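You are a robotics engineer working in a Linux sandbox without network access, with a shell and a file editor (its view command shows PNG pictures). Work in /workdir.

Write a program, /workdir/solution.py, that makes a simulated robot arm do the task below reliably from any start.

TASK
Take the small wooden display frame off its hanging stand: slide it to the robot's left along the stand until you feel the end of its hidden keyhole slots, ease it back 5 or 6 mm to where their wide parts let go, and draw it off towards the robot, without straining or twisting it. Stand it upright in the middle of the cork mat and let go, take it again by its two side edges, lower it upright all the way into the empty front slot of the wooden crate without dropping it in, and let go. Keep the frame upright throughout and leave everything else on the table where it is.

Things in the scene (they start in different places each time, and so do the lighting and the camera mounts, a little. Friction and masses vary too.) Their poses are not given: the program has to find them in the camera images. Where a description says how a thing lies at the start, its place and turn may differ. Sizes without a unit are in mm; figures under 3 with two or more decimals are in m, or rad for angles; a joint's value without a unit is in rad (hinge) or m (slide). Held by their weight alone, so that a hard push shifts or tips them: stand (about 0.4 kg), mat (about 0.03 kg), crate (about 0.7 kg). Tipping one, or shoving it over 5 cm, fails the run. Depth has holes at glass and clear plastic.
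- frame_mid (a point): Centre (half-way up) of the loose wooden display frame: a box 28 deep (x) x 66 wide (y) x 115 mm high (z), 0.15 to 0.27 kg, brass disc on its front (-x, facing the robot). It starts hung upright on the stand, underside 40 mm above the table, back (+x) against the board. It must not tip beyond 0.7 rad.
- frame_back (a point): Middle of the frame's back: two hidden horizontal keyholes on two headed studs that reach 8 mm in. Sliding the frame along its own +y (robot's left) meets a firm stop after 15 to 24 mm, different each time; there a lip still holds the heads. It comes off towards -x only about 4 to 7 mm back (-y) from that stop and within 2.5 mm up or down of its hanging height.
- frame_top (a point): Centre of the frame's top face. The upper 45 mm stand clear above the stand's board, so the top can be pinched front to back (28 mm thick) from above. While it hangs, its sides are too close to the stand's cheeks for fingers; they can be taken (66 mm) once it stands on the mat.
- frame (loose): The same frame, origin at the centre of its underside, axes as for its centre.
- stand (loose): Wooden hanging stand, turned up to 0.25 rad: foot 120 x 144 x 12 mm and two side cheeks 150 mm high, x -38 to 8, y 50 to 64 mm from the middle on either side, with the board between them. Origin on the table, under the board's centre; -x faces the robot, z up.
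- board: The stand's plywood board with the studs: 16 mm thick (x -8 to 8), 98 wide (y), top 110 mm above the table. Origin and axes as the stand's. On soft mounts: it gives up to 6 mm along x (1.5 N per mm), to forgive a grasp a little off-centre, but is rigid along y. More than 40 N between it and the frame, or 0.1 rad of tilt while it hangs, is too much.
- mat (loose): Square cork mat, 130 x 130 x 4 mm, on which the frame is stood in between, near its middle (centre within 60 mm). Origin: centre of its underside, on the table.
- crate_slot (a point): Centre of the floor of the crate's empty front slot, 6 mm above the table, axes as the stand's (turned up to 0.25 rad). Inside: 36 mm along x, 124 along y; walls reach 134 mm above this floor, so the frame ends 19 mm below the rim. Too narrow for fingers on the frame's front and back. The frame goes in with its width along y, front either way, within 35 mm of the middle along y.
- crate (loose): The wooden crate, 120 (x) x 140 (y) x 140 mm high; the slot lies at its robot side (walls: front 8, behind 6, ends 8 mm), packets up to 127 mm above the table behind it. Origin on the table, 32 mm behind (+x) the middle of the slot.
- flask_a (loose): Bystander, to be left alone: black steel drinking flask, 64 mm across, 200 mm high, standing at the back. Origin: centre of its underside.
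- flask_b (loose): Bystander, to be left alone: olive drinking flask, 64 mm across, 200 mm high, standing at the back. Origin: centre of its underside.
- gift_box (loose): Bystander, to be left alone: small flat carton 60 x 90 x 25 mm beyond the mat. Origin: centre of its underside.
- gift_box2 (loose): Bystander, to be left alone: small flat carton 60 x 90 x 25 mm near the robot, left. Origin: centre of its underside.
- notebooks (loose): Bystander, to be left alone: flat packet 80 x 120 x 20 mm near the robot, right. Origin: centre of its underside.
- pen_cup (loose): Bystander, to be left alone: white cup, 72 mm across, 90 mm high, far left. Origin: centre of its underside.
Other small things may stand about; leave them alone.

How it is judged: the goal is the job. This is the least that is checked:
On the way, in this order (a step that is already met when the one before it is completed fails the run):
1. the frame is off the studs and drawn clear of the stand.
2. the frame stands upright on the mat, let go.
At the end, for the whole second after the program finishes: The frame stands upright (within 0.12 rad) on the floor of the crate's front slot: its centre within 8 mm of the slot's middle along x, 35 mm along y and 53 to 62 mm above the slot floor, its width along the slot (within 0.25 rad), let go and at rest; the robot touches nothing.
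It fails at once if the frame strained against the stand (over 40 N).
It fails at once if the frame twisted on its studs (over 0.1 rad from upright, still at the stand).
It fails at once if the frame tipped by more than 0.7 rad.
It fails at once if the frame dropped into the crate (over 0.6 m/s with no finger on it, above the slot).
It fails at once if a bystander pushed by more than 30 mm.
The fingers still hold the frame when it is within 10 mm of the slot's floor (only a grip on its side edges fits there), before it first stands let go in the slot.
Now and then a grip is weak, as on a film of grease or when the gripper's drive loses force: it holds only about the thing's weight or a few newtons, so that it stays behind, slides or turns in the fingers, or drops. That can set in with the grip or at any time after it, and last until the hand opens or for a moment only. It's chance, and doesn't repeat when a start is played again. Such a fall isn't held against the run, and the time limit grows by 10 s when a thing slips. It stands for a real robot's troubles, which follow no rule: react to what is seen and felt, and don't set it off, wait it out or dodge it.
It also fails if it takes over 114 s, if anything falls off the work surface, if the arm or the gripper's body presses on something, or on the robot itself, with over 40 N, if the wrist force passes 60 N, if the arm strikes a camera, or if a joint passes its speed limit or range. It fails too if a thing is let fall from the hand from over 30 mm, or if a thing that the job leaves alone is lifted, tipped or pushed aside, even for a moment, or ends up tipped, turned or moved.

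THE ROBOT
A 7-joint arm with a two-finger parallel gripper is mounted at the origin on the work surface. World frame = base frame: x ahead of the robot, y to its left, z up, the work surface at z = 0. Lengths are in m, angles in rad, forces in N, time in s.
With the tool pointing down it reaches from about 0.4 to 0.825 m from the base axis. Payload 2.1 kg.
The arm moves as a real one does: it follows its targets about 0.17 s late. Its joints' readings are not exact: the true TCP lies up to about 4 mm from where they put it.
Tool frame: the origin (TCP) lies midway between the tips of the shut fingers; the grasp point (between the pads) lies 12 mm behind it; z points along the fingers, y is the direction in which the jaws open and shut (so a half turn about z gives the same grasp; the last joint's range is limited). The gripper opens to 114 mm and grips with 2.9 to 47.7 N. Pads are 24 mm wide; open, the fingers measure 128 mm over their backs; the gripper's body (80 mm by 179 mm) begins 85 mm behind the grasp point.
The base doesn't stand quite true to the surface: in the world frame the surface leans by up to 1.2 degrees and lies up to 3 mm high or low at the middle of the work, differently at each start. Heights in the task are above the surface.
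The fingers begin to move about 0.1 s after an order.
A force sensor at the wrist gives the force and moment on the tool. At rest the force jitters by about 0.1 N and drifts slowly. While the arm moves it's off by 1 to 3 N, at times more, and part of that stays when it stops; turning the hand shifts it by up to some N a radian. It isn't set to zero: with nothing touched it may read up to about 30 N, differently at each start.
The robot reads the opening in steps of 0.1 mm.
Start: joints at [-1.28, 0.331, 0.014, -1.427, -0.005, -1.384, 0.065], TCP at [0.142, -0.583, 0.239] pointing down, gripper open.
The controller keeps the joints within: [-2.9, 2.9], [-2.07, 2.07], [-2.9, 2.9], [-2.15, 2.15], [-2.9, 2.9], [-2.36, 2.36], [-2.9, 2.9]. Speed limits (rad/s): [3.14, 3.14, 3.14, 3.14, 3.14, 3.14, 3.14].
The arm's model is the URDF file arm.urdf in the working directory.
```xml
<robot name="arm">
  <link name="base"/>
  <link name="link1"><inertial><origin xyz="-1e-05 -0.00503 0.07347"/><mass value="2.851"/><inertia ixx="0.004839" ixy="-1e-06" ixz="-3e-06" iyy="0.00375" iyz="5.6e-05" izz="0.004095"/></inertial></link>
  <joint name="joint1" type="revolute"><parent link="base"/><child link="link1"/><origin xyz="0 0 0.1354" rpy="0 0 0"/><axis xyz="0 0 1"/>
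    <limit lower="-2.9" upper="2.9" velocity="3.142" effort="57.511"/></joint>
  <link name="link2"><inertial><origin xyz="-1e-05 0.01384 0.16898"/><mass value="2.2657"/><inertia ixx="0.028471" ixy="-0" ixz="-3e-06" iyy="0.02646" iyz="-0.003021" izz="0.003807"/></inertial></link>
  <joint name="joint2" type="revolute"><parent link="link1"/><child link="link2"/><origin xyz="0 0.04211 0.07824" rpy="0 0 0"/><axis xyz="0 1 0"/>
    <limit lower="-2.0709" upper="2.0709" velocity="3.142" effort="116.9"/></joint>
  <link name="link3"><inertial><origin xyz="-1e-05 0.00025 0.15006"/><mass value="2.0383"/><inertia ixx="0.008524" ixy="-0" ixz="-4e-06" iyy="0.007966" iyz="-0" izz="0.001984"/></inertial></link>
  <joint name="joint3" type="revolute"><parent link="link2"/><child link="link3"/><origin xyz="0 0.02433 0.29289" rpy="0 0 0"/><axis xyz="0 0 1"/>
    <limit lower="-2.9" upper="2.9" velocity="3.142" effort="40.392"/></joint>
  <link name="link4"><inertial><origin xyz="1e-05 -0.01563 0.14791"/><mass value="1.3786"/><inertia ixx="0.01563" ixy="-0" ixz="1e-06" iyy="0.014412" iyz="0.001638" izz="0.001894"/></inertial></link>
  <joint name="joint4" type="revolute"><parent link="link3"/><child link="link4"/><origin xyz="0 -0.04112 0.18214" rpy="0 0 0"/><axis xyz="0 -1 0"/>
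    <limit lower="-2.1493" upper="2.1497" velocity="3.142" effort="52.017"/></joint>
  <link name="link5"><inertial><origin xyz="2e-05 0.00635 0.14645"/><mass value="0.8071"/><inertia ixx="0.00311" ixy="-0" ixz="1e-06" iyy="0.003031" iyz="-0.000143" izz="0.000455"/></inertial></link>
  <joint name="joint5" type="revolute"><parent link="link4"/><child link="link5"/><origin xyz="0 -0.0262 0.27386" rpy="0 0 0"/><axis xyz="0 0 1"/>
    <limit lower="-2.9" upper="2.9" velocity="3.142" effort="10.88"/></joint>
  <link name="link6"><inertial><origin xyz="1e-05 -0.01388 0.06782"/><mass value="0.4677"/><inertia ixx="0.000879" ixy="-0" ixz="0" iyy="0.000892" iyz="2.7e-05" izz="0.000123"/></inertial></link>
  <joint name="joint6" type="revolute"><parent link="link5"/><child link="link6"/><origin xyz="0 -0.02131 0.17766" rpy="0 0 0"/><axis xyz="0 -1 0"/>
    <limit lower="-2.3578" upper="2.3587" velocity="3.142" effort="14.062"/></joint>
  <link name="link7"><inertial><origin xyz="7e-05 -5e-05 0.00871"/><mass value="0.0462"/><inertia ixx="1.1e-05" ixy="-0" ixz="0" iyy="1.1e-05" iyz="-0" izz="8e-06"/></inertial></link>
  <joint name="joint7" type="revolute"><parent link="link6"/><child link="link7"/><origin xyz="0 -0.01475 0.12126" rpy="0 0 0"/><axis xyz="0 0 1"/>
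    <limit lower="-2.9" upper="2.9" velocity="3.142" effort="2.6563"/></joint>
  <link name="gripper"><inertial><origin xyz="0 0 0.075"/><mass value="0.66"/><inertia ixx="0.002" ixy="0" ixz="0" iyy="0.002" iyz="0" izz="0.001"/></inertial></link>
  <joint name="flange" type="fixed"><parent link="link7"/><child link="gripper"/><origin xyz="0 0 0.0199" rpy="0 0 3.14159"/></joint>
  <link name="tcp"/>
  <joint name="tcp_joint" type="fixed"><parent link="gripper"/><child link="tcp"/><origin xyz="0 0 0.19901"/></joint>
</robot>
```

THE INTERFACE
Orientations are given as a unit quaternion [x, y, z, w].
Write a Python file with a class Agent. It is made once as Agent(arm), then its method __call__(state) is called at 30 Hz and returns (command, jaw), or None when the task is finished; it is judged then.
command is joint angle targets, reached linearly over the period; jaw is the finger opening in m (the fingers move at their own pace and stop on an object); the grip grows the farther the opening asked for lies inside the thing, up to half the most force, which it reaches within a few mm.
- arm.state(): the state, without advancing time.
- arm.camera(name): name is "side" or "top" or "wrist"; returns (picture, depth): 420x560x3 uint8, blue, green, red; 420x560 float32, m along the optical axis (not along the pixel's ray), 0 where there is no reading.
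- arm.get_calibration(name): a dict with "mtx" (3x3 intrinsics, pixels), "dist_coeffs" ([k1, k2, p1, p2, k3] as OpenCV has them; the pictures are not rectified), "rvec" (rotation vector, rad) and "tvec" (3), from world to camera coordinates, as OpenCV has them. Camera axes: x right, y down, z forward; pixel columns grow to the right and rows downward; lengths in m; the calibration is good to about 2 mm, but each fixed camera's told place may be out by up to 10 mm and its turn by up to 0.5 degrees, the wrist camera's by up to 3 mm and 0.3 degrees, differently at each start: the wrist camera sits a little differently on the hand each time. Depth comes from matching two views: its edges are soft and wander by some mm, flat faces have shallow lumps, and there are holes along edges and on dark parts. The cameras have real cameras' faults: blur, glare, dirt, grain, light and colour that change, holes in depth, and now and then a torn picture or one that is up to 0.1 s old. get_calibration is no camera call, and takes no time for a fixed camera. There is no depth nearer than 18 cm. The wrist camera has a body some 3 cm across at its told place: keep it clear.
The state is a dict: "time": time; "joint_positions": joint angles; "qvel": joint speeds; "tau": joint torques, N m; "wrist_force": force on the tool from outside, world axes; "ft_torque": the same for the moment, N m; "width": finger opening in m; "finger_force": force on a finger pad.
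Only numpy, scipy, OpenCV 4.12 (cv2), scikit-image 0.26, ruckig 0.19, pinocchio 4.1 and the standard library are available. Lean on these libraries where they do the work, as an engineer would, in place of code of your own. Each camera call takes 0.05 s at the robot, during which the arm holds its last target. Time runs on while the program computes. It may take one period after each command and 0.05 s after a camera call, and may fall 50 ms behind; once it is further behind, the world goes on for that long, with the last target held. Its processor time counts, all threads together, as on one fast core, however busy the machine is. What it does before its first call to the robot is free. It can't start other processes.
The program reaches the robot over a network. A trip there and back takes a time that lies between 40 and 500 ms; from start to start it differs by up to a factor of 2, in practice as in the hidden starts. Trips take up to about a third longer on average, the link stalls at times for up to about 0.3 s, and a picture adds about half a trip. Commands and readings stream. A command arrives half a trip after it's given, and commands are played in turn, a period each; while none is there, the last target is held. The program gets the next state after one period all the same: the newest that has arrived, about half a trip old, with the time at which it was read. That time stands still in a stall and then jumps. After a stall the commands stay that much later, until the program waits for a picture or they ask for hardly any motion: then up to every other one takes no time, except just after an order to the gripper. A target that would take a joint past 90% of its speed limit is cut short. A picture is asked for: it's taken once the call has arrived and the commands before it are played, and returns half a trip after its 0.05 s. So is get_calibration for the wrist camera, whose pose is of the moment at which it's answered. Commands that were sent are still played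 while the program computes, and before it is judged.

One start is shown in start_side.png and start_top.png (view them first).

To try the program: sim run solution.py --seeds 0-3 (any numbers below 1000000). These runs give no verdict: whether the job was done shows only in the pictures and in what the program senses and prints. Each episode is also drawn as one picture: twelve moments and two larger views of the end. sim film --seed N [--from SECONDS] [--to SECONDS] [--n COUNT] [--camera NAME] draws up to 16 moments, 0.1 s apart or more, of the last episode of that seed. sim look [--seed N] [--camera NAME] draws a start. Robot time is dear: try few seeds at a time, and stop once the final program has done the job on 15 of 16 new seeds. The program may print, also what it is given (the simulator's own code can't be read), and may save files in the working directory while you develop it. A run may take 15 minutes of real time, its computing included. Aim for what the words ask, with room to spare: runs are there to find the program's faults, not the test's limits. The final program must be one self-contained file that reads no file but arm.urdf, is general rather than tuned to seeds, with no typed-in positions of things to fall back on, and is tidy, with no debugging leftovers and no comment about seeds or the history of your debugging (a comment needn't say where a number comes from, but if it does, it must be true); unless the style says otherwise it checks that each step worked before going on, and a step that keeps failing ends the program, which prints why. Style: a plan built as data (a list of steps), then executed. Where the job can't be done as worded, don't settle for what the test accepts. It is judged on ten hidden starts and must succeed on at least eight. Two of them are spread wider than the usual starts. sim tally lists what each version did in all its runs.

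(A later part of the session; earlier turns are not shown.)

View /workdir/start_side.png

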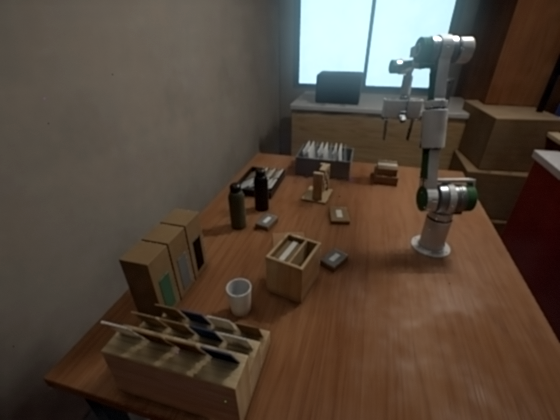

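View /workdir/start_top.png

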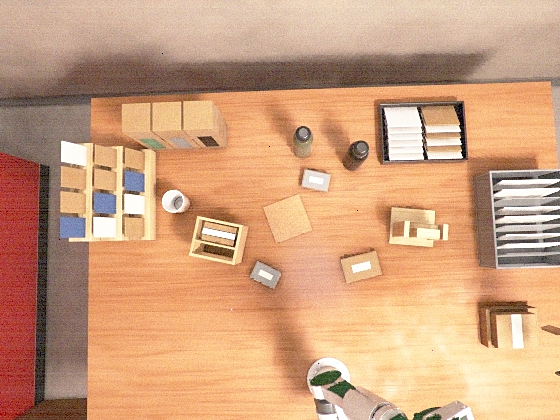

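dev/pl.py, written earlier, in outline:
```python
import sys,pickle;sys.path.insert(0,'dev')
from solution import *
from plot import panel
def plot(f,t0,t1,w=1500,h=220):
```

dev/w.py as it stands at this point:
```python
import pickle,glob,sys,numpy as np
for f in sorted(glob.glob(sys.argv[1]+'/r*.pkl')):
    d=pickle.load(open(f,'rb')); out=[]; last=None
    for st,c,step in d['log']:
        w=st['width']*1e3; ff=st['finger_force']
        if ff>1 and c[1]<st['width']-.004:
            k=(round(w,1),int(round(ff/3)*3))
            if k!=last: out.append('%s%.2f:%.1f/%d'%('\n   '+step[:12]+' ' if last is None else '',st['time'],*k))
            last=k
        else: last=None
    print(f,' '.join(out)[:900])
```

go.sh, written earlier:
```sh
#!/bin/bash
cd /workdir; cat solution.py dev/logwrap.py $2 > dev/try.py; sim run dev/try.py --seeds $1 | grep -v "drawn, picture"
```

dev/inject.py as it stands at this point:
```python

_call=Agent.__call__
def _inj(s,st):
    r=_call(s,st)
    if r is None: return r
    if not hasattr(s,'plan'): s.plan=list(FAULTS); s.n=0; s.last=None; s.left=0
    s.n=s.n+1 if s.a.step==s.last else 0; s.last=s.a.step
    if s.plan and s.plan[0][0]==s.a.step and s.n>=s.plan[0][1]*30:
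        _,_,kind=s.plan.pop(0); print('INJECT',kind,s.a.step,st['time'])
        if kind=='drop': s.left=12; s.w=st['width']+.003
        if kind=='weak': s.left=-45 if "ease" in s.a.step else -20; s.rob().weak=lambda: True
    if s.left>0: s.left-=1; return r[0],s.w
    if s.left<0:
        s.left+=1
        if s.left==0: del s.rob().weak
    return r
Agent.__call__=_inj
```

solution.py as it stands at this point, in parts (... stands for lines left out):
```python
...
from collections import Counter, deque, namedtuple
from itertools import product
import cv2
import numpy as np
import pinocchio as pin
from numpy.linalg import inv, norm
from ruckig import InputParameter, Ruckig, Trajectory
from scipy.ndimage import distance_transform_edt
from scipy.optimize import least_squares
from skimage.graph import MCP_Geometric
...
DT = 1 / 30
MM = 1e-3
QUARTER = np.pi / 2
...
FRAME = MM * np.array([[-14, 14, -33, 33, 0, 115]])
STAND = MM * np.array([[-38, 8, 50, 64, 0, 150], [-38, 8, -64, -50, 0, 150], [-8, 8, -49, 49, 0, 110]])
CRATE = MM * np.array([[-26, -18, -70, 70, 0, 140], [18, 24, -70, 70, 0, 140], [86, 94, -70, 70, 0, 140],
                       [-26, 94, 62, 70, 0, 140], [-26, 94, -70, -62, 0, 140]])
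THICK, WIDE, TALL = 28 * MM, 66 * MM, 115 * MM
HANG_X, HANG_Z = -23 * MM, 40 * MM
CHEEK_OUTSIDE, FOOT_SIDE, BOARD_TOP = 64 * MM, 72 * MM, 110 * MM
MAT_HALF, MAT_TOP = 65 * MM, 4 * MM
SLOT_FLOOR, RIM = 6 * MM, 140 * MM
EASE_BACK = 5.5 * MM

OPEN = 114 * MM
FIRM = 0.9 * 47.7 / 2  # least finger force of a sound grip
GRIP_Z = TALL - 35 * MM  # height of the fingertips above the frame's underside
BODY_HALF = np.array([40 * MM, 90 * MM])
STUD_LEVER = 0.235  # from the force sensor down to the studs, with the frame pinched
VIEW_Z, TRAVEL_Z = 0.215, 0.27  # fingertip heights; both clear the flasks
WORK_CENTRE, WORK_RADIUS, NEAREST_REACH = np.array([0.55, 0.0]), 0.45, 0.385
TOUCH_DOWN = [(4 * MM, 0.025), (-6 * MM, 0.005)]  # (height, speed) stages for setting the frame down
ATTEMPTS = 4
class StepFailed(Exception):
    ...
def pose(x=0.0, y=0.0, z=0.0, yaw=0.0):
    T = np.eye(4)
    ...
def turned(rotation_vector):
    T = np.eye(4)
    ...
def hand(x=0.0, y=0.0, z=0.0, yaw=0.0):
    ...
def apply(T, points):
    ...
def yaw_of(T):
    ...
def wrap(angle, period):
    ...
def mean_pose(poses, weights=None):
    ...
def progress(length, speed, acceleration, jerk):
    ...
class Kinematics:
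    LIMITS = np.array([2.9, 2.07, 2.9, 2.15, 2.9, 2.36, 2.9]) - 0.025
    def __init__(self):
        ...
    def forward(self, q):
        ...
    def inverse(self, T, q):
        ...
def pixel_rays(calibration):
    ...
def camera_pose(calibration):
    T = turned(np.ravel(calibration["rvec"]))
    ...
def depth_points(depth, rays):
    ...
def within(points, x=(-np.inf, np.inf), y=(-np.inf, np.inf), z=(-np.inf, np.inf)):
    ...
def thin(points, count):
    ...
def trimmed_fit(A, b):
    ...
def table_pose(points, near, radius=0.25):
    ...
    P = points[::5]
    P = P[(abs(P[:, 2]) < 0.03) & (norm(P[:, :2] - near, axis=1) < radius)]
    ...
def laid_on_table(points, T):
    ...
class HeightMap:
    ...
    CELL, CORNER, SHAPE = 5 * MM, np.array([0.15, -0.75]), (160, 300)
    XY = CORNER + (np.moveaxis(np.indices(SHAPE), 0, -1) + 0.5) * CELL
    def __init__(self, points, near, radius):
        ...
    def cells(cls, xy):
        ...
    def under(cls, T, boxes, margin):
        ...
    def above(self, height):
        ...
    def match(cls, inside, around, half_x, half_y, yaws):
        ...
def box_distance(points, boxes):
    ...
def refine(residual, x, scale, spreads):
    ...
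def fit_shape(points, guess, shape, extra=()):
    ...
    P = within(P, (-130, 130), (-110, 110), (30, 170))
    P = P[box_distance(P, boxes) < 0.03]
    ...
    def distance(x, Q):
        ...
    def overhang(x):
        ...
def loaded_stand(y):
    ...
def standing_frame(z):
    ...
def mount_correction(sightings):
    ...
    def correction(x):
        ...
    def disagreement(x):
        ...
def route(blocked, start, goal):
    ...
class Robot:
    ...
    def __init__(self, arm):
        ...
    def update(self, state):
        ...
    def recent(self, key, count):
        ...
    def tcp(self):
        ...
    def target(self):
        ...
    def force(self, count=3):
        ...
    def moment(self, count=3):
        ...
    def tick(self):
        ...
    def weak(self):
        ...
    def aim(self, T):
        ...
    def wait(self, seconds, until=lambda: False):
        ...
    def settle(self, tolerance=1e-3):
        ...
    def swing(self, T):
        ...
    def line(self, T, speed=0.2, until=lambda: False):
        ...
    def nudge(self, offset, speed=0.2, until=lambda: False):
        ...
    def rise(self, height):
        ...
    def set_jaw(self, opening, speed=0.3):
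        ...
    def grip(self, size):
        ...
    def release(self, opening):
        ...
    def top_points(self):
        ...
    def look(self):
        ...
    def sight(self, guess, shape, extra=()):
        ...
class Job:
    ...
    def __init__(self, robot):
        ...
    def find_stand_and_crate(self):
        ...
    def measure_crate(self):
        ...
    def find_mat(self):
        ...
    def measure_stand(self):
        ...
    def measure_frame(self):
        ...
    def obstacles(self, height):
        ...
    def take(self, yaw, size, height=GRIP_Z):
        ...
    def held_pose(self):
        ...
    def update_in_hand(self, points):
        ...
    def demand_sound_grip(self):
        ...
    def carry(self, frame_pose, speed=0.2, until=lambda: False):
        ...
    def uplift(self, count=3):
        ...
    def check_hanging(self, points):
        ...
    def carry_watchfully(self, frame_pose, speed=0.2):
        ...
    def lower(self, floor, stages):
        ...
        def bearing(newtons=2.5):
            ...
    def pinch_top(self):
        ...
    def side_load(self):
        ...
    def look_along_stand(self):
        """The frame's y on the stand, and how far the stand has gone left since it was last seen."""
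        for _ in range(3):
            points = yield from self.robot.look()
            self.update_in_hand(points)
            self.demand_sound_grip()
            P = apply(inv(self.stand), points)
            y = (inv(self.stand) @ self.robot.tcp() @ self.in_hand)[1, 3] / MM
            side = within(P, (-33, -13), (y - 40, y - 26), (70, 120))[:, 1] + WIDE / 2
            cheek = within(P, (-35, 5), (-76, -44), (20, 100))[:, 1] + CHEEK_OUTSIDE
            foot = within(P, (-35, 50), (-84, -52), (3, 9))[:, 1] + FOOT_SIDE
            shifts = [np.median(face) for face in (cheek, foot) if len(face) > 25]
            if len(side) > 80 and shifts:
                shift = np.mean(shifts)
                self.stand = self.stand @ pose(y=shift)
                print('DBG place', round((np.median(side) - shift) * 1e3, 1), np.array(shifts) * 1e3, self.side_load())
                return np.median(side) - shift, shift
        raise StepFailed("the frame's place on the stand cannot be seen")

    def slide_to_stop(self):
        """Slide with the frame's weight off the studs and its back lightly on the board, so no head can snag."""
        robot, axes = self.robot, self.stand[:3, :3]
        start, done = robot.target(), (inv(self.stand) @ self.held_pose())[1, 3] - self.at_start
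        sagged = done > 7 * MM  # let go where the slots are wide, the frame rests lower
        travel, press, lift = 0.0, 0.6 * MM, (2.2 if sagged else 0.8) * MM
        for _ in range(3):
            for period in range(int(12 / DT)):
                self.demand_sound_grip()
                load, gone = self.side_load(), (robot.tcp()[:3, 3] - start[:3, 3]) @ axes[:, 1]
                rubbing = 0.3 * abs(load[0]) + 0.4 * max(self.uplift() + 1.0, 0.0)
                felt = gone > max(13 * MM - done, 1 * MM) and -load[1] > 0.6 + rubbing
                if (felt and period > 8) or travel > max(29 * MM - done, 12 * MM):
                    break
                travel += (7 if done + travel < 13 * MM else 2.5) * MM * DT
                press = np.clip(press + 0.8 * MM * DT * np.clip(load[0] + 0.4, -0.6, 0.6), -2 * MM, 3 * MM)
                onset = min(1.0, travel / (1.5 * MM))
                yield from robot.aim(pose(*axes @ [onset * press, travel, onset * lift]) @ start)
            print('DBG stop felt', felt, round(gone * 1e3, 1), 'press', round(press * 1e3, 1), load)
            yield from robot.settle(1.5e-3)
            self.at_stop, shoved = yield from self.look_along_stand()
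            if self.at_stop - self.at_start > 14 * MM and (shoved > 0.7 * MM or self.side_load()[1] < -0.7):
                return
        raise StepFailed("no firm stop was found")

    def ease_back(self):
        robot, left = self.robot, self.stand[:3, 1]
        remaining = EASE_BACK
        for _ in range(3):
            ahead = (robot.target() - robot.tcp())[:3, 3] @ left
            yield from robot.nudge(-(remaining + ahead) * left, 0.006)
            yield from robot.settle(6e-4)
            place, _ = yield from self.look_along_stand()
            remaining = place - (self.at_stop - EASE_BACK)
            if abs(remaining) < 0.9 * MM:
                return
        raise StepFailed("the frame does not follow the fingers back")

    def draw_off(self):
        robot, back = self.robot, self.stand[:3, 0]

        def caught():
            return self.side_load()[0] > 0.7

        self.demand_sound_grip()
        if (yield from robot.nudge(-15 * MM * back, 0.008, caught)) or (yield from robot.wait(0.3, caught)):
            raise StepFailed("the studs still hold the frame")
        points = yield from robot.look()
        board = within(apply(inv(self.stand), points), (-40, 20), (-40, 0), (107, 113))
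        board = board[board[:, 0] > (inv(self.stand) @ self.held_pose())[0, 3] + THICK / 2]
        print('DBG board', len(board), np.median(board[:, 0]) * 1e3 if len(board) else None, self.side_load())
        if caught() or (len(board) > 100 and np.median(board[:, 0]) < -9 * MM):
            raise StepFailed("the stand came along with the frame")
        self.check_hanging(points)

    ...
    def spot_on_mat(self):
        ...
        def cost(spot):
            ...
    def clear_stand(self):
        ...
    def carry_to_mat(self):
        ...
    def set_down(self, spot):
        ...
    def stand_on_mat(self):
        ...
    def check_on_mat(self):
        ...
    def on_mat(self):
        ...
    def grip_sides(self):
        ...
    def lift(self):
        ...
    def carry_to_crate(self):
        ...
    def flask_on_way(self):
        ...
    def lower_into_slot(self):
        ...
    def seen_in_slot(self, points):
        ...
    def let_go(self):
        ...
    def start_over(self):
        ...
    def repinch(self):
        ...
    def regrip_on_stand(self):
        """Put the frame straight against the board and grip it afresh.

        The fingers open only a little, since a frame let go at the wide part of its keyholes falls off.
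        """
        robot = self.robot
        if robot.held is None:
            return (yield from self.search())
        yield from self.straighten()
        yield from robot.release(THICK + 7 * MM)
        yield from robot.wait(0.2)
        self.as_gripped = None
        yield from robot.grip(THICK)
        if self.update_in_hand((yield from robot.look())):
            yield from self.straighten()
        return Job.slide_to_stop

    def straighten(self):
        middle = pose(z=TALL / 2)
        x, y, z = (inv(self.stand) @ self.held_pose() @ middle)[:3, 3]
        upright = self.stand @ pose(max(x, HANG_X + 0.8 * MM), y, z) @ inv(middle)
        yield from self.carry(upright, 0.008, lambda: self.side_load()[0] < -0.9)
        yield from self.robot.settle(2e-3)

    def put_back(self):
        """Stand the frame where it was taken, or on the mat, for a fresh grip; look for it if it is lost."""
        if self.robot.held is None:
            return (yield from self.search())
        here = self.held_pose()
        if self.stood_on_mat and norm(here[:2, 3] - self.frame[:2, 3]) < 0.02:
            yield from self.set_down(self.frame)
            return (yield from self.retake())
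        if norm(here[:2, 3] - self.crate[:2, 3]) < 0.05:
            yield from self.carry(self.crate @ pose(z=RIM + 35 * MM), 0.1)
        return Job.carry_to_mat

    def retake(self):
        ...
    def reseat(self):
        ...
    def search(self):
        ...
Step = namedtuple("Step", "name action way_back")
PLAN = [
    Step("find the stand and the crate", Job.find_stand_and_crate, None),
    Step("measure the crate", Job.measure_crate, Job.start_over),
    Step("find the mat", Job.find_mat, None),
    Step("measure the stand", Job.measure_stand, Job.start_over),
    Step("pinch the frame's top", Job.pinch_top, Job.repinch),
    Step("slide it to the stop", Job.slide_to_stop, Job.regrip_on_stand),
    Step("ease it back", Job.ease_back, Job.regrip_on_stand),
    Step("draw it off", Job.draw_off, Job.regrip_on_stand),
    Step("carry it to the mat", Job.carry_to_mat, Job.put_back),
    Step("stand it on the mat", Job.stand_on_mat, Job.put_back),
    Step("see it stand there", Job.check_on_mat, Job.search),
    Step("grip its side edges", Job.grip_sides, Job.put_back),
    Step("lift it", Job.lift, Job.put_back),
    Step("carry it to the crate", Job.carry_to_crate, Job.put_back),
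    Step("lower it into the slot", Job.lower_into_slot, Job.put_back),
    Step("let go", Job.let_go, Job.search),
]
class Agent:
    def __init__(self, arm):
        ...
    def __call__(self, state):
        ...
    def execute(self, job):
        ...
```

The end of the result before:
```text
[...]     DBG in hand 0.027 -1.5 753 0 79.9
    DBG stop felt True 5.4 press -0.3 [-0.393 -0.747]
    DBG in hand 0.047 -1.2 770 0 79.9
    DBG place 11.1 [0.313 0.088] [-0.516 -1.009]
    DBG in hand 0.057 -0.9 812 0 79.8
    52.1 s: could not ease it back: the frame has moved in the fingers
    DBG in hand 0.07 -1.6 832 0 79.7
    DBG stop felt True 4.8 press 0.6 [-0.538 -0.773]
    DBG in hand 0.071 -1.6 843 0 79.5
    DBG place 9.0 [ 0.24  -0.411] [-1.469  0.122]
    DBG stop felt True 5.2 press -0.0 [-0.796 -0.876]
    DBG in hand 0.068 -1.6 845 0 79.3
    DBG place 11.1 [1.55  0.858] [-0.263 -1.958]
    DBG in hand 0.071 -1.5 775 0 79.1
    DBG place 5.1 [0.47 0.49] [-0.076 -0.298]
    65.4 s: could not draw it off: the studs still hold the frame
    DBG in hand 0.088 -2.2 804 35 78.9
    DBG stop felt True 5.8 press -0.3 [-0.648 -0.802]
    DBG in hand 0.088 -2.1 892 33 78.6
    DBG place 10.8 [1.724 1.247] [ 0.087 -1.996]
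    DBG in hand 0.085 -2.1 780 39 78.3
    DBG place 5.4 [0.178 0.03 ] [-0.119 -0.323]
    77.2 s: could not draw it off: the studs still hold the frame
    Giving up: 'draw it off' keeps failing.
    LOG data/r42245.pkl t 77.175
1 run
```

```bash
cd /workdir; python - <<'E'
import sys;sys.path.insert(0,'dev')
from pl import *
cv2.imwrite('pics/a.png',np.vstack([plot('42245',28,56,w=1900,h=300)]))
E
sim film --seed 18 --from 47.2 --to 48.7 --n 12 --camera wrist
```

View /workdir/pics/a.png

View /workdir/pics/part_2_18.png

```text
picture: /workdir/pics/part_2_18.png
```

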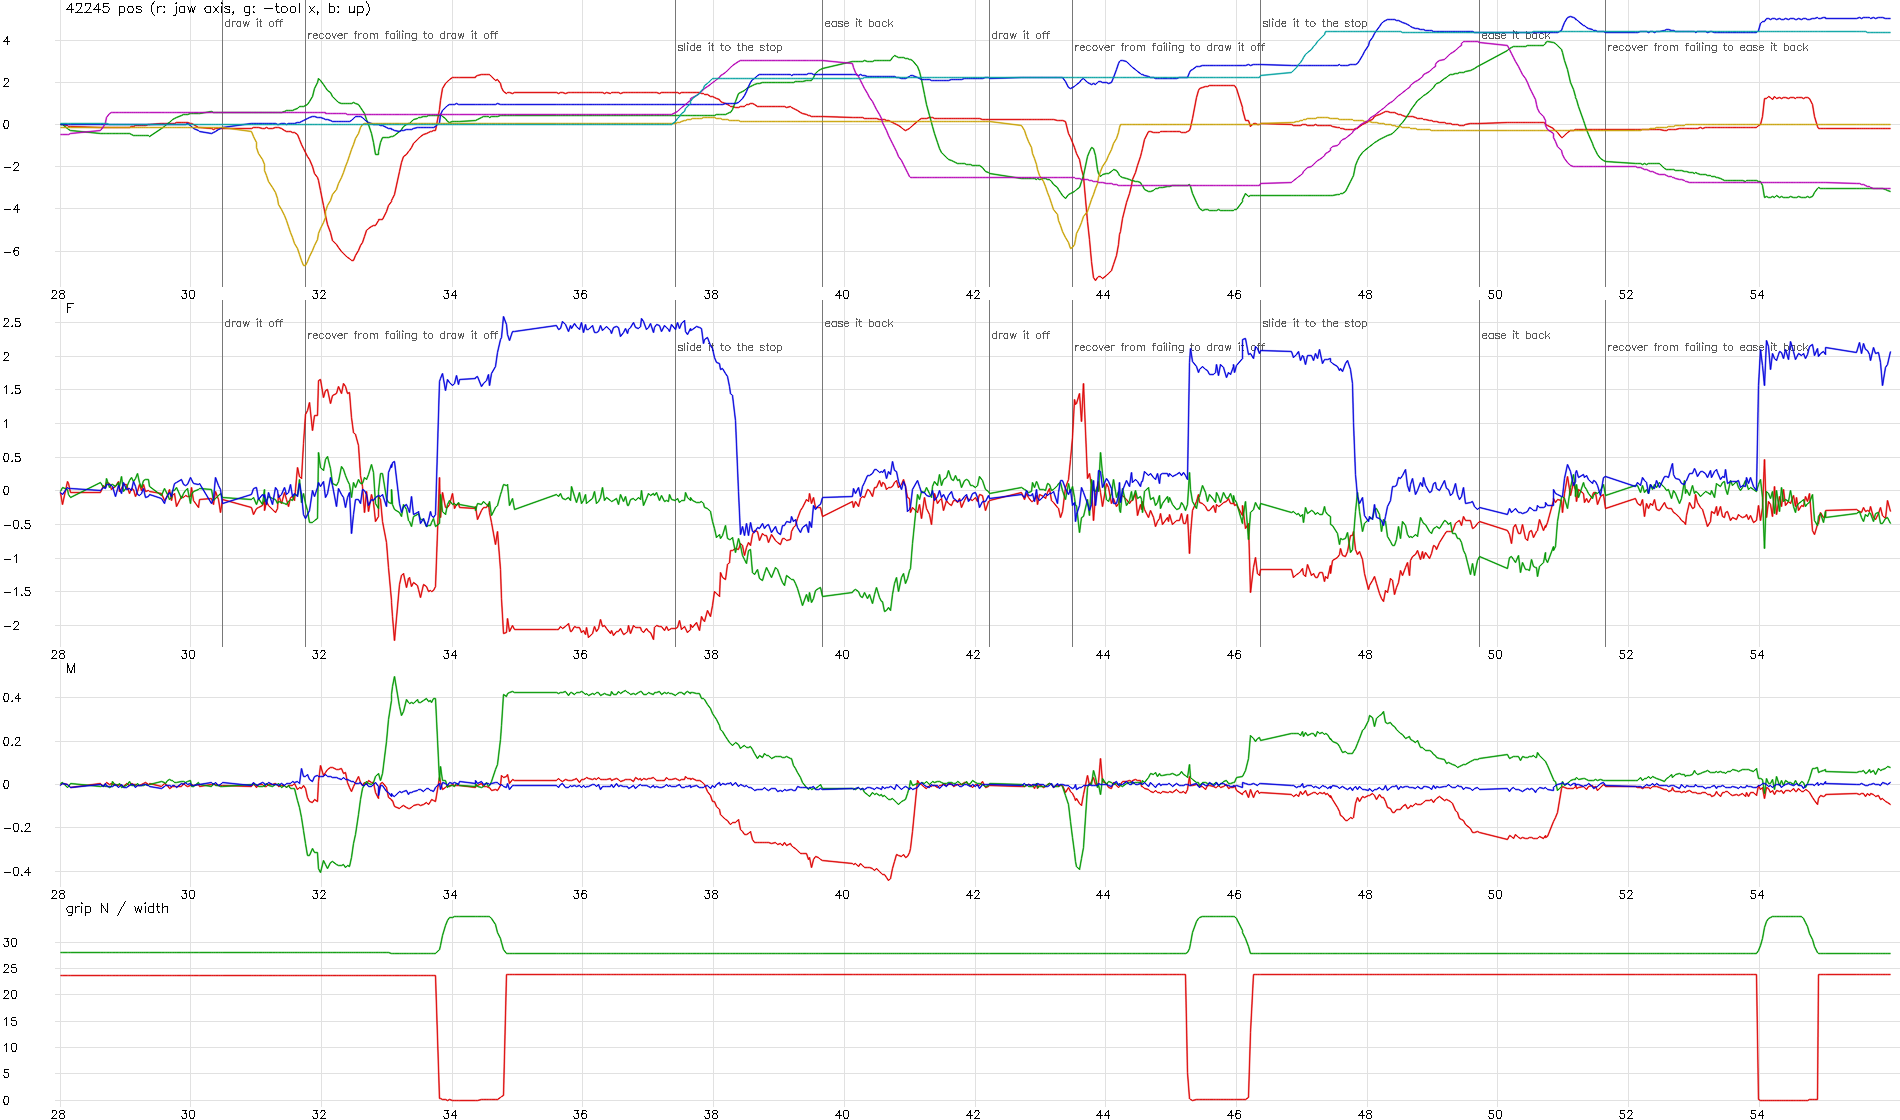

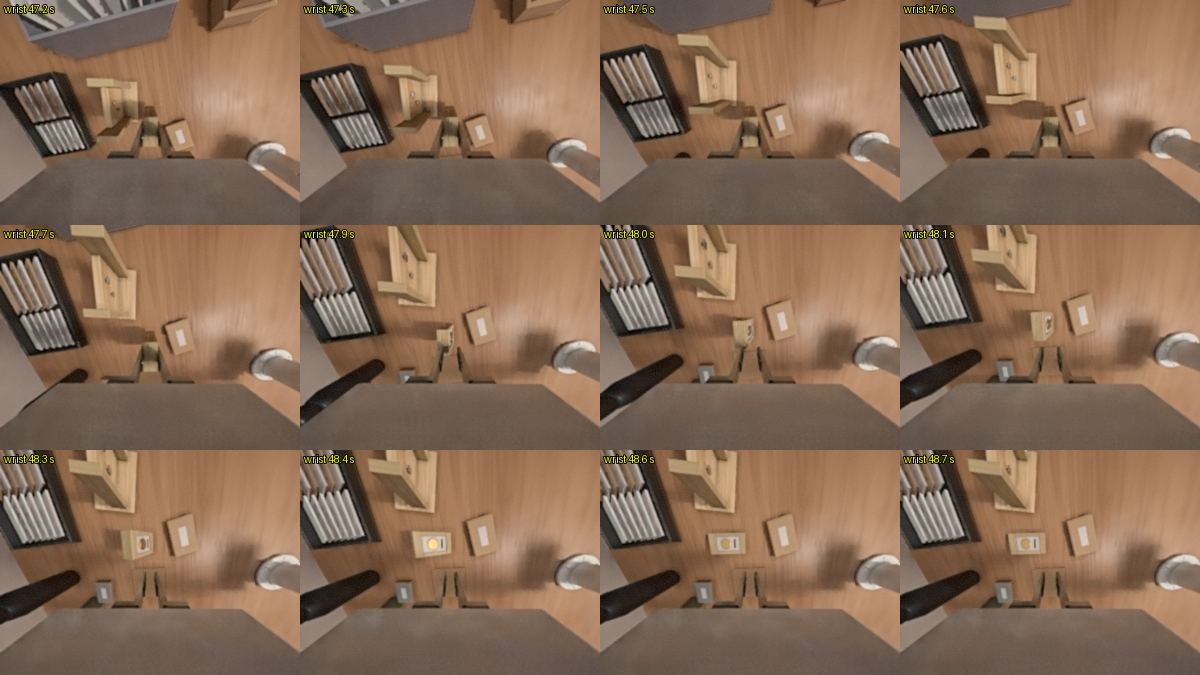

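```bash
cd /workdir; python - <<'E'
s=open('solution.py').read()
def rep(a,b):
    global s
    assert s.count(a)==1,(s.count(a),a)
    s=s.replace(a,b)
def between(a,b,new):
    global s
    i=s.index(a); j=s.index(b,i); s=s[:i]+new+s[j:]
between("    def straighten","    def put_back",'''    def straighten(self):
        """Turn the frame upright about its middle, and ease off any hard press on the board."""
        middle = pose(z=TALL / 2)
        x, y, z = (inv(self.stand) @ self.held_pose() @ middle)[:3, 3]
        relief = max(-self.side_load()[0] - 0.4, 0.0) / BOARD_STIFFNESS
        yield from self.carry(self.stand @ pose(x - relief, y, z) @ inv(middle), 0.01)
        yield from self.robot.settle(2e-3)

''')
rep('''            return (yield from self.search())
        yield from self.straighten()
''','''            return (yield from self.search())
        gap = HANG_X + 0.5 * MM - (inv(self.stand) @ self.held_pose())[0, 3]
        if gap > 0:
            yield from robot.nudge(gap * self.stand[:3, 0], 0.005, lambda: self.side_load()[0] < -0.6)
            yield from robot.settle(2e-3)
        yield from self.straighten()
''')
rep("EASE_BACK = 5.5 * MM","EASE_BACK, BOARD_STIFFNESS = 5.5 * MM, 1.5 / MM")
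rep('''(2.2 if sagged else 0.8) * MM
''','''(1.5 if sagged else 0.8) * MM
        lift += (robot.tcp() - start)[:3, 3] @ axes[:, 2]
''')
rep("sagged = done > 7 * MM  # let go where the slots are wide, the frame rests lower","sagged = done > 7 * MM  # after a fresh grip where the slots may be wide, the frame may rest lower")
rep("abs(remaining) < 0.9 * MM","abs(remaining) < 0.75 * MM")
rep('''            P = apply(inv(self.stand), points)
            y = (inv(self.stand) @ self.robot.tcp() @ self.in_hand)[1, 3] / MM
            side = within(P, (-33, -13), (y - 40, y - 26), (70, 120))[:, 1] + WIDE / 2
''','''            P, frame = apply(inv(self.stand), points), inv(self.stand) @ self.robot.tcp() @ self.in_hand
            if abs(frame[1, 2]) > 0.04:
                raise StepFailed("the frame hangs askew")
            y = frame[1, 3] / MM
            side = within(P, (-35, -13), (y - 40, y - 26), (60, 115))[:, 1] + WIDE / 2
''')
rep('''        if (yield from robot.nudge(-15 * MM * back, 0.008, caught)) or (yield from robot.wait(0.3, caught)):
            raise StepFailed("the studs still hold the frame")
''','''        start = self.held_pose()
        for distance, speed in ((5 * MM, 0.004), (15 * MM, 0.009)):
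            while (yield from self.carry(pose(*-distance * back) @ start, speed, caught)):
                if not (yield from robot.wait(1.2, lambda: not caught())):
                    raise StepFailed("the studs still hold the frame")
''')
open('solution.py','w').write(s)
E
mk(){ (echo "FAULTS=$2"; cat dev/inject.py; echo "$3") > dev/inj_$1.py; }
mk a '[("ease it back",0.0,"weak"),("draw it off",2.6,"drop"),("lift it",0.2,"weak")]'
sed -i 's/s.left=-45 if "ease" in s.a.step else -20;/s.left=-75 if "ease" in s.a.step else -20;/' dev/inj_a.py
mv data/r*.pkl old/; dev/go.sh 21 dev/inj_a.py; dev/go.sh 20 dev/inj_c.py
```

```text
seed 21: ran (76.8 s, 1.02 s of it while the program computed)
  peaks (forces smoothed over 0.04 s; joint_speed as a share of its limit): {'wrist_N': 9.42, 'joint_speed': 0.72}
  printed:
    DBG scores 0.6838185 0.575757
    DBG mat 1.9761302 [0.488 0.133]
    DBG mount [-1.045  0.517  0.   ] [ 0.004 -0.001 -0.   ] stand [0.606 0.363 0.001] -0.2022384266397466 [  0.    -11.799 -10.814 -11.564]
    DBG stop felt True 23.9 press 0.3 [-0.386 -0.721]
    DBG in hand 0.005 -0.8 674 0 80.0
    DBG place 12.1 [1.952 2.076] [-0.572 -1.655]
    INJECT weak ease it back 25.6167
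    DBG in hand 0.006 -0.7 670 0 80.0
    28.4 s: could not ease it back: the grip went weak
    DBG in hand 0.012 -0.6 696 0 80.0
    31.6 s: could not slide it to the stop: the grip went weak
    DBG in hand 0.022 -1.2 731 0 80.0
    DBG stop felt True 4.7 press 1.2 [-0.222 -0.745]
    DBG in hand 0.023 -1.0 734 0 80.0
    DBG place 10.9 [0.682 0.622] [-0.778 -1.403]
    DBG in hand 0.026 -1.2 731 0 80.0
    DBG place 4.3 [1.225 0.854] [-0.023 -0.105]
    DBG in hand 0.016 -1.1 721 0 79.9
    DBG place 5.9 [ 0.053 -0.639] [ 0.025 -0.09 ]
    INJECT drop draw it off 44.025
    DBG board 1388 -0.13627165193635937 [-0.026 -0.095]
    DBG in hand 0.082 -8.6 963 1617 108.3
    DBG spot 0.0 0.0 -0.19642180173576834 0.0
    DBG route [0.511 0.393] [array([0.488, 0.133])]
    DBG in hand 0.032 -11.8 968 1268 112.3
    DBG touched -0.8310299514775188
    DBG frame [(array([ 2.54 ,  0.709, -0.77 ]), -0.034), (array([ 2.419, -0.259, -0.557]), -0.042)]
    INJECT weak lift it 60.9167
    DBG in hand -0.014 0.5 809 0 80.0
    DBG in hand -0.013 0.6 804 0 80.0
    DBG touched 0.08861898706033489
    DBG end 1780 [-12.27    0.196  11.874 -31.489  -1.155  30.123 119.681 121.328 122.838]
    Done: the frame stands in the crate's slot.
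    LOG data/r29718.pkl t 74.9917
1 run
seed 20: ran (89.94 s, 2.51 s of it while the program computed)
  peaks (forces smoothed over 0.04 s; joint_speed as a share of its limit): {'wrist_N': 9.18, 'joint_speed': 0.75}
  printed:
    DBG scores 0.7171308 0.6648229
    DBG mat 1.969306 [ 0.573 -0.103]
    DBG mount [-0.052  0.331  0.   ] [-0.001  0.002  0.   ] stand [ 0.523 -0.304  0.007] 0.016764938076607918 [ 0.    -7.738 -7.825 -7.649]
    DBG stop felt True 19.8 press 0.7 [-0.63  -0.798]
    DBG in hand 0.004 -0.4 677 0 80.0
    DBG place 12.0 [ 0.636 -0.135] [-0.623 -1.181]
    DBG in hand 0.0 -0.6 644 0 80.0
    DBG place 10.1 [1.431 1.07 ] [-0.071 -0.009]
    30.8 s: could not draw it off: the studs still hold the frame
    DBG in hand 0.019 -0.8 737 0 80.0
    DBG stop felt True 1.0 press 1.2 [ 1.023 -1.104]
    DBG in hand 0.023 -0.7 720 0 80.0
    DBG place 11.1 [0.783 0.162] [-0.391 -1.563]
    DBG in hand 0.014 -0.6 723 0 80.0
    DBG place 5.9 [ 0.417 -0.134] [-0.36   0.071]
    DBG board 1202 -0.8383557261649743 [-0.038 -0.078]
    DBG in hand 0.023 -0.8 732 0 80.0
    DBG spot 0.0 0.0 0.13349366905206905 0.0
    DBG route [ 0.423 -0.298] [array([ 0.443, -0.172]), array([ 0.572, -0.102])]
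    DBG in hand 0.027 -1.0 728 0 79.9
    DBG touched 5.07329077697119
    DBG frame [(array([-2.161, -0.481,  1.058]), -0.008), (array([-2.005,  0.768,  1.241]), -0.001)]
    DBG in hand -0.002 0.5 826 0 80.0
    INJECT drop carry it to the crate 63.4833
    64.4 s: could not carry it to the crate: the frame slipped from the fingers
    DBG search 0.05970149 [0.698 0.057] 0.7853981633974484
    DBG search 0.07692308 [0.693 0.052] 0.0
    DBG search 0.015384615 [ 0.402 -0.078] -1.5707963267948963
    72.2 s: could not recover from failing to carry it to the crate: the frame is not standing anywhere near
    DBG search 0.046153847 [0.708 0.047] -1.5707963267948963
    DBG search 0.07692308 [0.693 0.052] 0.0
    DBG search 0.046153847 [0.693 0.103] -1.5707963267948963
    80.3 s: could not recover from failing to carry it to the crate: the frame is not standing anywhere near
    DBG search 0.06153846 [0.708 0.052] -1.5707963267948963
    DBG search 0.06153846 [0.693 0.052] 0.0
    DBG search 0.07692308 [0.703 0.052] -1.5707963267948963
    88.3 s: could not recover from failing to carry it to the crate: the frame is not standing anywhere near
    Giving up: 'carry it to the crate' keeps failing.
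    LOG data/r42245.pkl t 87.825
1 run
```

```bash
cd /workdir; sed -i 's/EASE_BACK, BOARD_STIFFNESS = 5.5 \* MM/EASE_BACK, BOARD_STIFFNESS = 5.3 * MM/' solution.py; mv data/r*.pkl old/; dev/go.sh 22-33 > out1.txt; grep -v "scores\|DBG mat\|DBG spot 0.0 0.0\|DBG board\|DBG end\|printed\|DBG frame" out1.txt | cut -c1-150; python dev/w.py data | grep -v "^ *pinch the fr \([0-9.]*:2[78].[09]/24 \)*$"
```

```text
seed 22: ran (70.33 s, 0.96 s of it while the program computed)
  peaks (forces smoothed over 0.04 s; joint_speed as a share of its limit): {'wrist_N': 15.4, 'joint_speed': 0.72}
    DBG mount [1.033 0.34  0.   ] [ 0.    -0.002 -0.   ] stand [ 0.567 -0.325  0.001] 0.08228010822958484 [ 0.    -7.7   -7.995 -7.748]
    19.8 s: could not slide it to the stop: the grip went weak
    DBG in hand 0.011 -0.1 671 0 80.0
    DBG stop felt True 10.8 press 0.6 [-0.104 -0.632]
    DBG in hand 0.04 1.5 766 0 80.0
    DBG place 11.0 [0.672 0.434] [-0.124 -0.655]
    DBG stop felt True 11.9 press 0.7 [-0.109 -0.677]
    DBG in hand 0.054 1.8 808 0 79.9
    28.1 s: could not slide it to the stop: the frame has moved in the fingers
    DBG in hand 0.057 4.9 747 0 79.8
    DBG stop felt True 2.5 press 0.8 [-0.63  -1.015]
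    DBG in hand 0.062 4.7 762 0 79.7
    DBG place 11.0 [ 0.112 -0.201] [-1.076 -1.685]
    DBG in hand 0.063 4.7 751 0 79.5
    DBG place 5.6 [-0.18  -0.417] [-0.376 -0.166]
    DBG in hand 0.066 4.4 752 0 79.4
    DBG route [ 0.467 -0.326] [array([0.468, 0.008])]
    DBG in hand 0.061 4.7 746 0 79.2
    DBG touched 6.540060173627071
    DBG in hand 0.005 0.4 855 0 80.0
    DBG in hand -0.008 0.6 844 0 80.0
    DBG touched 0.22002469515018663
    Done: the frame stands in the crate's slot.
    LOG data/r23037.pkl t 68.625
seed 23: ran (61.98 s, 0.97 s of it while the program computed)
  peaks (forces smoothed over 0.04 s; joint_speed as a share of its limit): {'wrist_N': 8.79, 'joint_speed': 0.71}
    DBG mount [ 0.973 -0.127  0.   ] [0.002 0.003 0.   ] stand [0.529 0.205 0.004] -0.19507825567837947 [  0.     -9.331 -10.77  -10.323]
    DBG stop felt True 21.8 press 0.4 [-0.3  -0.69]
    DBG in hand 0.009 -1.6 703 0 80.0
    DBG place 11.9 [0.982 1.185] [-0.434 -1.422]
    DBG in hand 0.006 -1.5 691 0 80.0
    DBG place 5.9 [0.82  0.656] [-0.064  0.002]
    DBG in hand -0.0 -1.5 682 0 80.0
    DBG route [0.432 0.233] [array([0.432, 0.062]), array([ 0.538, -0.047])]
    DBG in hand -0.0 -1.7 674 0 80.0
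    DBG touched 1.7752494434567638
    DBG in hand 0.003 0.6 825 0 80.0
    DBG in hand 0.003 0.6 833 0 80.0
    DBG touched -0.13318243504326088
    Done: the frame stands in the crate's slot.
    LOG data/r34872.pkl t 60.175
seed 24: ran (75.55 s, 1.1 s of it while the program computed)
  peaks (forces smoothed over 0.04 s; joint_speed as a share of its limit): {'wrist_N': 9.17, 'joint_speed': 0.72}
    DBG mount [-2.937  2.901  0.   ] [-0.003 -0.002 -0.   ] stand [ 0.479 -0.257 -0.005] 0.0056373739068892705 [ 0.    -7.561 -5.802 -6.22 ]
    DBG stop felt True 19.1 press 1.1 [-0.467 -0.75 ]
    DBG in hand 0.009 -0.5 670 0 80.0
    DBG place 12.2 [2.643 1.949] [-0.227 -1.275]
    DBG in hand 0.0 -0.3 660 0 80.0
    DBG place 6.2 [0.837 0.783] [-0.019 -0.026]
    DBG in hand 0.006 -0.4 651 0 80.0
    DBG place 7.3 [-0.138 -0.781] [-0.015  0.009]
    DBG in hand -0.002 -0.2 653 0 80.0
    DBG route [ 0.379 -0.248] [array([ 0.407, -0.047]), array([0.572, 0.117])]
    DBG in hand 0.002 -0.3 651 0 80.0
    DBG touched 0.05418851960298232
    DBG in hand -0.015 0.7 791 0 80.0
    50.2 s: could not carry it to the crate: the grip went weak
    DBG touched 2.9470813981146566
    DBG in hand -0.018 0.9 793 0 80.0
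    DBG in hand -0.018 1.0 787 0 80.0
    DBG touched 0.18668876958224945
    Done: the frame stands in the crate's slot.
    LOG data/r47391.pkl t 73.8
seed 25: ran (63.47 s, 0.96 s of it while the program computed)
  peaks (forces smoothed over 0.04 s; joint_speed as a share of its limit): {'wrist_N': 11.87, 'joint_speed': 0.72}
    DBG mount [0.658 2.257 0.   ] [-0.003 -0.002 -0.   ] stand [0.501 0.175 0.003] -0.06422598709920233 [ 0.    -7.166 -5.524 -5.681]
    DBG stop felt True 18.6 press 0.3 [-0.648 -0.893]
    DBG in hand 0.001 -0.3 698 0 80.0
    DBG place 12.1 [3.531 3.105] [-0.011 -1.433]
    DBG in hand -0.008 -0.1 699 0 80.0
    DBG place 6.6 [0.118 0.156] [-0.041 -0.026]
    DBG in hand 0.007 -0.6 689 0 80.0
    DBG route [0.403 0.192] [array([ 0.423, -0.122])]
    DBG in hand 0.001 -0.3 697 0 80.0
    DBG touched -0.8272888403207668
    DBG in hand 0.001 0.7 833 0 80.0
    DBG in hand 0.004 0.7 842 0 80.0
    DBG touched 0.3646982317200842
    Done: the frame stands in the crate's slot.
    LOG data/r36891.pkl t 61.6417
seed 26: ran (64.39 s, 1.0 s of it while the program computed)
  peaks (forces smoothed over 0.04 s; joint_speed as a share of its limit): {'wrist_N': 10.64, 'joint_speed': 0.72}
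    DBG mount [1.951 0.865 0.   ] [-0.002  0.002 -0.   ] stand [ 0.578  0.347 -0.001] 0.10514845124609984 [ 0.    -8.612 -8.357 -8.539]
    DBG stop felt True 21.3 press 0.2 [-0.665 -0.806]
    DBG in hand 0.003 0.1 714 0 80.0
    DBG place 11.4 [3.654 3.066] [ 0.041 -1.227]
    DBG in hand 0.005 -0.2 710 0 80.0
    DBG place 6.7 [ 0.161 -0.725] [-0.005  0.003]
    DBG in hand -0.001 0.1 714 0 80.0
    DBG route [0.478 0.347] [array([0.433, 0.093])]
    DBG in hand 0.0 0.0 705 0 80.0
    DBG touched -1.4744629692266669
    DBG in hand 0.002 -0.1 836 0 80.0
    DBG in hand 0.008 -0.2 857 0 80.0
    DBG touched 0.3201550931968278
    Done: the frame stands in the crate's slot.
    LOG data/r41127.pkl t 62.5583
seed 27: ran (63.13 s, 0.92 s of it while the program computed)
  peaks (forces smoothed over 0.04 s; joint_speed as a share of its limit): {'wrist_N': 11.55, 'joint_speed': 0.72}
    DBG mount [-0.937 -1.982  0.   ] [ 0.004 -0.002  0.   ] stand [ 0.56  -0.37  -0.003] -0.07823308181848306 [  0.    -10.359 -10.265  -9.99 ]
    DBG stop felt True 22.0 press 1.2 [-0.419 -0.761]
    DBG in hand 0.002 -1.3 694 0 80.0
    DBG place 11.8 [2.547 2.428] [-0.255 -1.394]
    DBG in hand 0.009 -1.2 653 0 80.0
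    DBG place 6.4 [ 0.163 -0.335] [-0.038 -0.003]
    DBG in hand 0.004 -1.2 704 0 80.0
    DBG route [ 0.461 -0.354] [array([ 0.502, -0.033])]
    DBG in hand 0.003 -1.2 690 0 80.0
    DBG touched 0.054347887284617036
    DBG in hand 0.004 0.7 838 0 80.0
    DBG in hand 0.001 0.8 814 0 80.0
    DBG touched -0.054168099504536826
    Done: the frame stands in the crate's slot.
    LOG data/r44106.pkl t 61.325
seed 28: ran (65.72 s, 0.91 s of it while the program computed)
  peaks (forces smoothed over 0.04 s; joint_speed as a share of its limit): {'wrist_N': 9.45, 'joint_speed': 0.72}
    DBG mount [-2.059  1.521  0.   ] [ 0.002 -0.004  0.   ] stand [0.553 0.239 0.003] -0.23539541820393242 [  0.    -11.113  -9.843 -11.162]
    DBG stop felt True 22.7 press 0.3 [-0.338 -0.773]
    DBG in hand 0.0 -1.7 684 0 80.0
    DBG place 12.2 [2.78  2.064] [-0.051 -1.53 ]
    DBG in hand -0.003 -1.8 672 0 80.0
    DBG place 7.0 [0.538 0.329] [-0.206  0.021]
    DBG in hand -0.005 -1.7 500 0 80.0
    DBG route [0.457 0.272] [array([0.422, 0.078]), array([ 0.567, -0.082])]
    DBG in hand -0.008 -1.7 662 0 80.0
    DBG touched 0.26513041400344495
    DBG in hand 0.003 0.3 835 0 80.0
    DBG in hand 0.001 0.4 840 0 80.0
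    DBG touched 0.2641007026537301
    Done: the frame stands in the crate's slot.
    LOG data/r78404.pkl t 63.75
seed 29: ran (70.57 s, 0.97 s of it while the program computed)
  peaks (forces smoothed over 0.04 s; joint_speed as a share of its limit): {'wrist_N': 9.5, 'joint_speed': 0.72}
    DBG mount [0.856 0.005 0.   ] [-0.001 -0.001  0.   ] stand [ 0.578  0.366 -0.001] -0.10979752083283088 [ 0.    -6.693 -5.241 -5.943]
    DBG stop felt True 25.1 press 1.7 [-0.428 -0.759]
    DBG in hand 0.09 3.7 892 0 80.0
    26.3 s: could not slide it to the stop: the frame has moved in the fingers
    DBG in hand 0.108 3.2 926 0 79.7
    DBG stop felt True 1.0 press 0.8 [-0.302 -1.655]
    DBG in hand 0.107 3.1 920 0 79.2
    DBG place 10.9 [7.318 7.195] [-0.225 -1.564]
    DBG in hand 0.105 3.2 709 0 78.8
    DBG place 5.2 [0.415 0.363] [-0.271 -0.343]
    DBG in hand 0.113 3.1 774 0 78.3
    DBG route [0.48  0.391] [array([0.473, 0.387]), array([ 0.512, -0.067])]
    DBG in hand 0.106 3.0 917 0 77.8
    DBG touched 4.9211051222369795
    DBG in hand -0.012 0.9 833 0 80.0
    DBG in hand -0.016 0.9 831 0 80.0
    DBG touched 0.10662361476022897
    Done: the frame stands in the crate's slot.
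    LOG data/r89197.pkl t 68.7417
seed 30: ran (60.16 s, 0.99 s of it while the program computed)
  peaks (forces smoothed over 0.04 s; joint_speed as a share of its limit): {'wrist_N': 8.9, 'joint_speed': 0.72}
    DBG mount [0.963 0.382 0.   ] [-0.004 -0.003 -0.   ] stand [ 0.5    0.386 -0.004] 0.048510348091840134 [  0.    -11.853 -11.891 -11.791]
    DBG stop felt True 23.4 press 0.7 [-0.373 -0.758]
    DBG in hand 0.004 -1.5 735 0 80.0
    DBG place 11.9 [1.984 1.671] [-0.36  -1.389]
    DBG in hand 0.005 -1.8 720 0 80.0
    DBG place 6.5 [0.617 0.295] [-0.225  0.035]
    DBG in hand 0.003 -1.7 725 0 80.0
    DBG route [0.399 0.391] [array([0.417, 0.258]), array([0.562, 0.113])]
    DBG in hand 0.008 -2.1 712 0 80.0
    DBG touched 0.4496219339794605
    DBG in hand -0.005 0.6 787 0 80.0
    DBG in hand -0.007 0.5 821 0 80.0
    DBG touched 3.015850775700393
    Done: the frame stands in the crate's slot.
    LOG data/r09146.pkl t 58.425
seed 31: ran (62.0 s, 1.02 s of it while the program computed)
  peaks (forces smoothed over 0.04 s; joint_speed as a share of its limit): {'wrist_N': 9.78, 'joint_speed': 0.74}
    DBG mount [-1.246 -1.041  0.   ] [ 0.005  0.    -0.   ] stand [ 0.55  -0.385 -0.002] -0.016089006672528397 [ 0.    -8.373 -8.387 -8.425]
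    DBG stop felt True 20.3 press 0.7 [-0.52  -0.817]
    DBG in hand -0.001 -0.9 637 0 80.0
    DBG place 12.3 [3.044 2.909] [ 0.075 -1.484]
    DBG in hand 0.004 -1.1 631 0 80.0
    DBG place 7.0 [ 0.352 -0.057] [-0.005 -0.045]
    DBG in hand -0.003 -1.1 620 0 80.0
    DBG route [ 0.45  -0.373] [array([0.467, 0.018])]
    DBG in hand 0.003 -1.1 639 0 80.0
    DBG touched 1.8215593142285464
    DBG in hand -0.018 1.0 784 0 80.0
    DBG in hand -0.007 0.8 803 0 80.0
    DBG touched -0.11665811864440545
    Done: the frame stands in the crate's slot.
    LOG data/r09796.pkl t 60.2083
seed 32: ran (60.38 s, 0.96 s of it while the program computed)
  peaks (forces smoothed over 0.04 s; joint_speed as a share of its limit): {'wrist_N': 9.12, 'joint_speed': 0.73}
    DBG mount [-0.034  0.883  0.   ] [-0.002 -0.    -0.   ] stand [ 0.556 -0.321  0.003] -0.08944851114068168 [  0.    -11.064 -11.815 -10.816]
    DBG stop felt True 22.6 press 0.6 [-0.302 -0.756]
    DBG in hand -0.001 -0.5 669 0 80.0
    DBG place 11.8 [-0.195  0.509] [-0.454 -1.09 ]
    DBG in hand -0.011 -0.5 651 0 80.0
    DBG place 6.7 [0.301 0.355] [-0.031 -0.007]
    DBG in hand 0.004 -0.8 653 0 80.0
    DBG route [ 0.457 -0.305] [array([ 0.467, -0.007])]
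    DBG in hand 0.001 -0.7 664 0 80.0
    DBG touched 0.8894696393958457
    DBG in hand -0.006 0.6 809 0 80.0
    DBG in hand 0.002 0.4 830 0 80.0
    DBG touched 0.07928739963691811
    Done: the frame stands in the crate's slot.
    LOG data/r83366.pkl t 58.6917
seed 33: ran (66.28 s, 0.98 s of it while the program computed)
  peaks (forces smoothed over 0.04 s; joint_speed as a share of its limit): {'wrist_N': 10.29, 'joint_speed': 0.72}
    DBG mount [-3.434  0.367  0.   ] [-0.001 -0.001 -0.   ] stand [ 0.475 -0.35   0.004] -0.1249586665781929 [  0.    -11.881 -12.076 -11.239]
    DBG stop felt True 23.2 press 0.8 [-0.375 -0.806]
    DBG in hand -0.004 -1.5 646 0 80.0
    DBG place 12.2 [2.228 1.51 ] [-0.495 -1.148]
    DBG in hand -0.005 -1.5 637 0 80.0
    DBG place 6.3 [0.995 0.372] [-0.03 -0.03]
    DBG in hand -0.004 -1.4 640 0 80.0
    DBG route [ 0.378 -0.329] [array([ 0.422, -0.167]), array([ 0.548, -0.037])]
    DBG in hand -0.003 -1.7 636 0 80.0
    DBG touched -0.3393202671078399
    DBG in hand -0.004 0.3 818 0 80.0
    DBG in hand -0.005 0.6 819 0 80.0
    DBG touched -0.07737525613632501
    Done: the frame stands in the crate's slot.
    LOG data/r23376.pkl t 64.375
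12 run
data/r09146.pkl 
   grip its sid 45.12:65.9/24
data/r09796.pkl 
   pinch the fr 18.98:28.0/21 19.00:28.0/24 38.05:27.9/24 
   grip its sid 46.38:65.9/24
data/r23037.pkl 
   pinch the fr 18.24:28.0/18 18.27:27.9/24 19.82:27.8/18 19.83:27.9/15 
   recover from 21.47:28.0/18 21.52:27.9/24 24.57:27.8/24 24.60:27.9/24 
   recover from 30.90:27.9/24 
   grip its sid 55.03:65.9/24
data/r23376.pkl 
   pinch the fr 20.25:28.0/21 20.28:28.0/24 40.84:27.9/24 
   grip its sid 49.47:65.9/18 49.49:65.9/24
data/r34872.pkl 
   grip its sid 45.69:65.9/24
data/r36891.pkl 
   grip its sid 46.98:65.9/9 47.03:65.9/24
data/r41127.pkl 
   grip its sid 47.82:66.1/0 47.85:65.9/24
data/r44106.pkl 
   grip its sid 47.08:65.9/18 47.11:65.9/24
data/r47391.pkl 
   grip its sid 48.64:65.9/24 50.17:65.9/15 50.24:65.9/24 
   grip its sid 60.08:65.9/24
data/r78404.pkl 
   pinch the fr 18.79:28.2/3 18.82:28.0/24 19.79:27.9/24 32.45:28.0/24 32.48:27.9/24 32.52:28.0/24 32.58:27.9/24 33.14:28.0/24 33.17:27.9/24 33.75:28.0/24 33.81:27.9/24 35.29:28.0/24 35.33:27.9/24 36.17:28.0/24 36.21:27.9/24 36.27:28.0/24 36.37:27.9/24 
   grip its sid 48.74:66.1/24
data/r83366.pkl 
   pinch the fr 18.62:28.0/21 18.64:27.9/24 
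   grip its sid 45.12:66.1/24
data/r89197.pkl 
   pinch the fr 18.32:28.0/24 18.51:27.9/24 18.55:27.8/24 18.93:27.9/24 19.60:27.8/24 23.96:27.9/24 
   recover from 29.95:27.9/24 
   grip its sid 54.79:65.9/24
```

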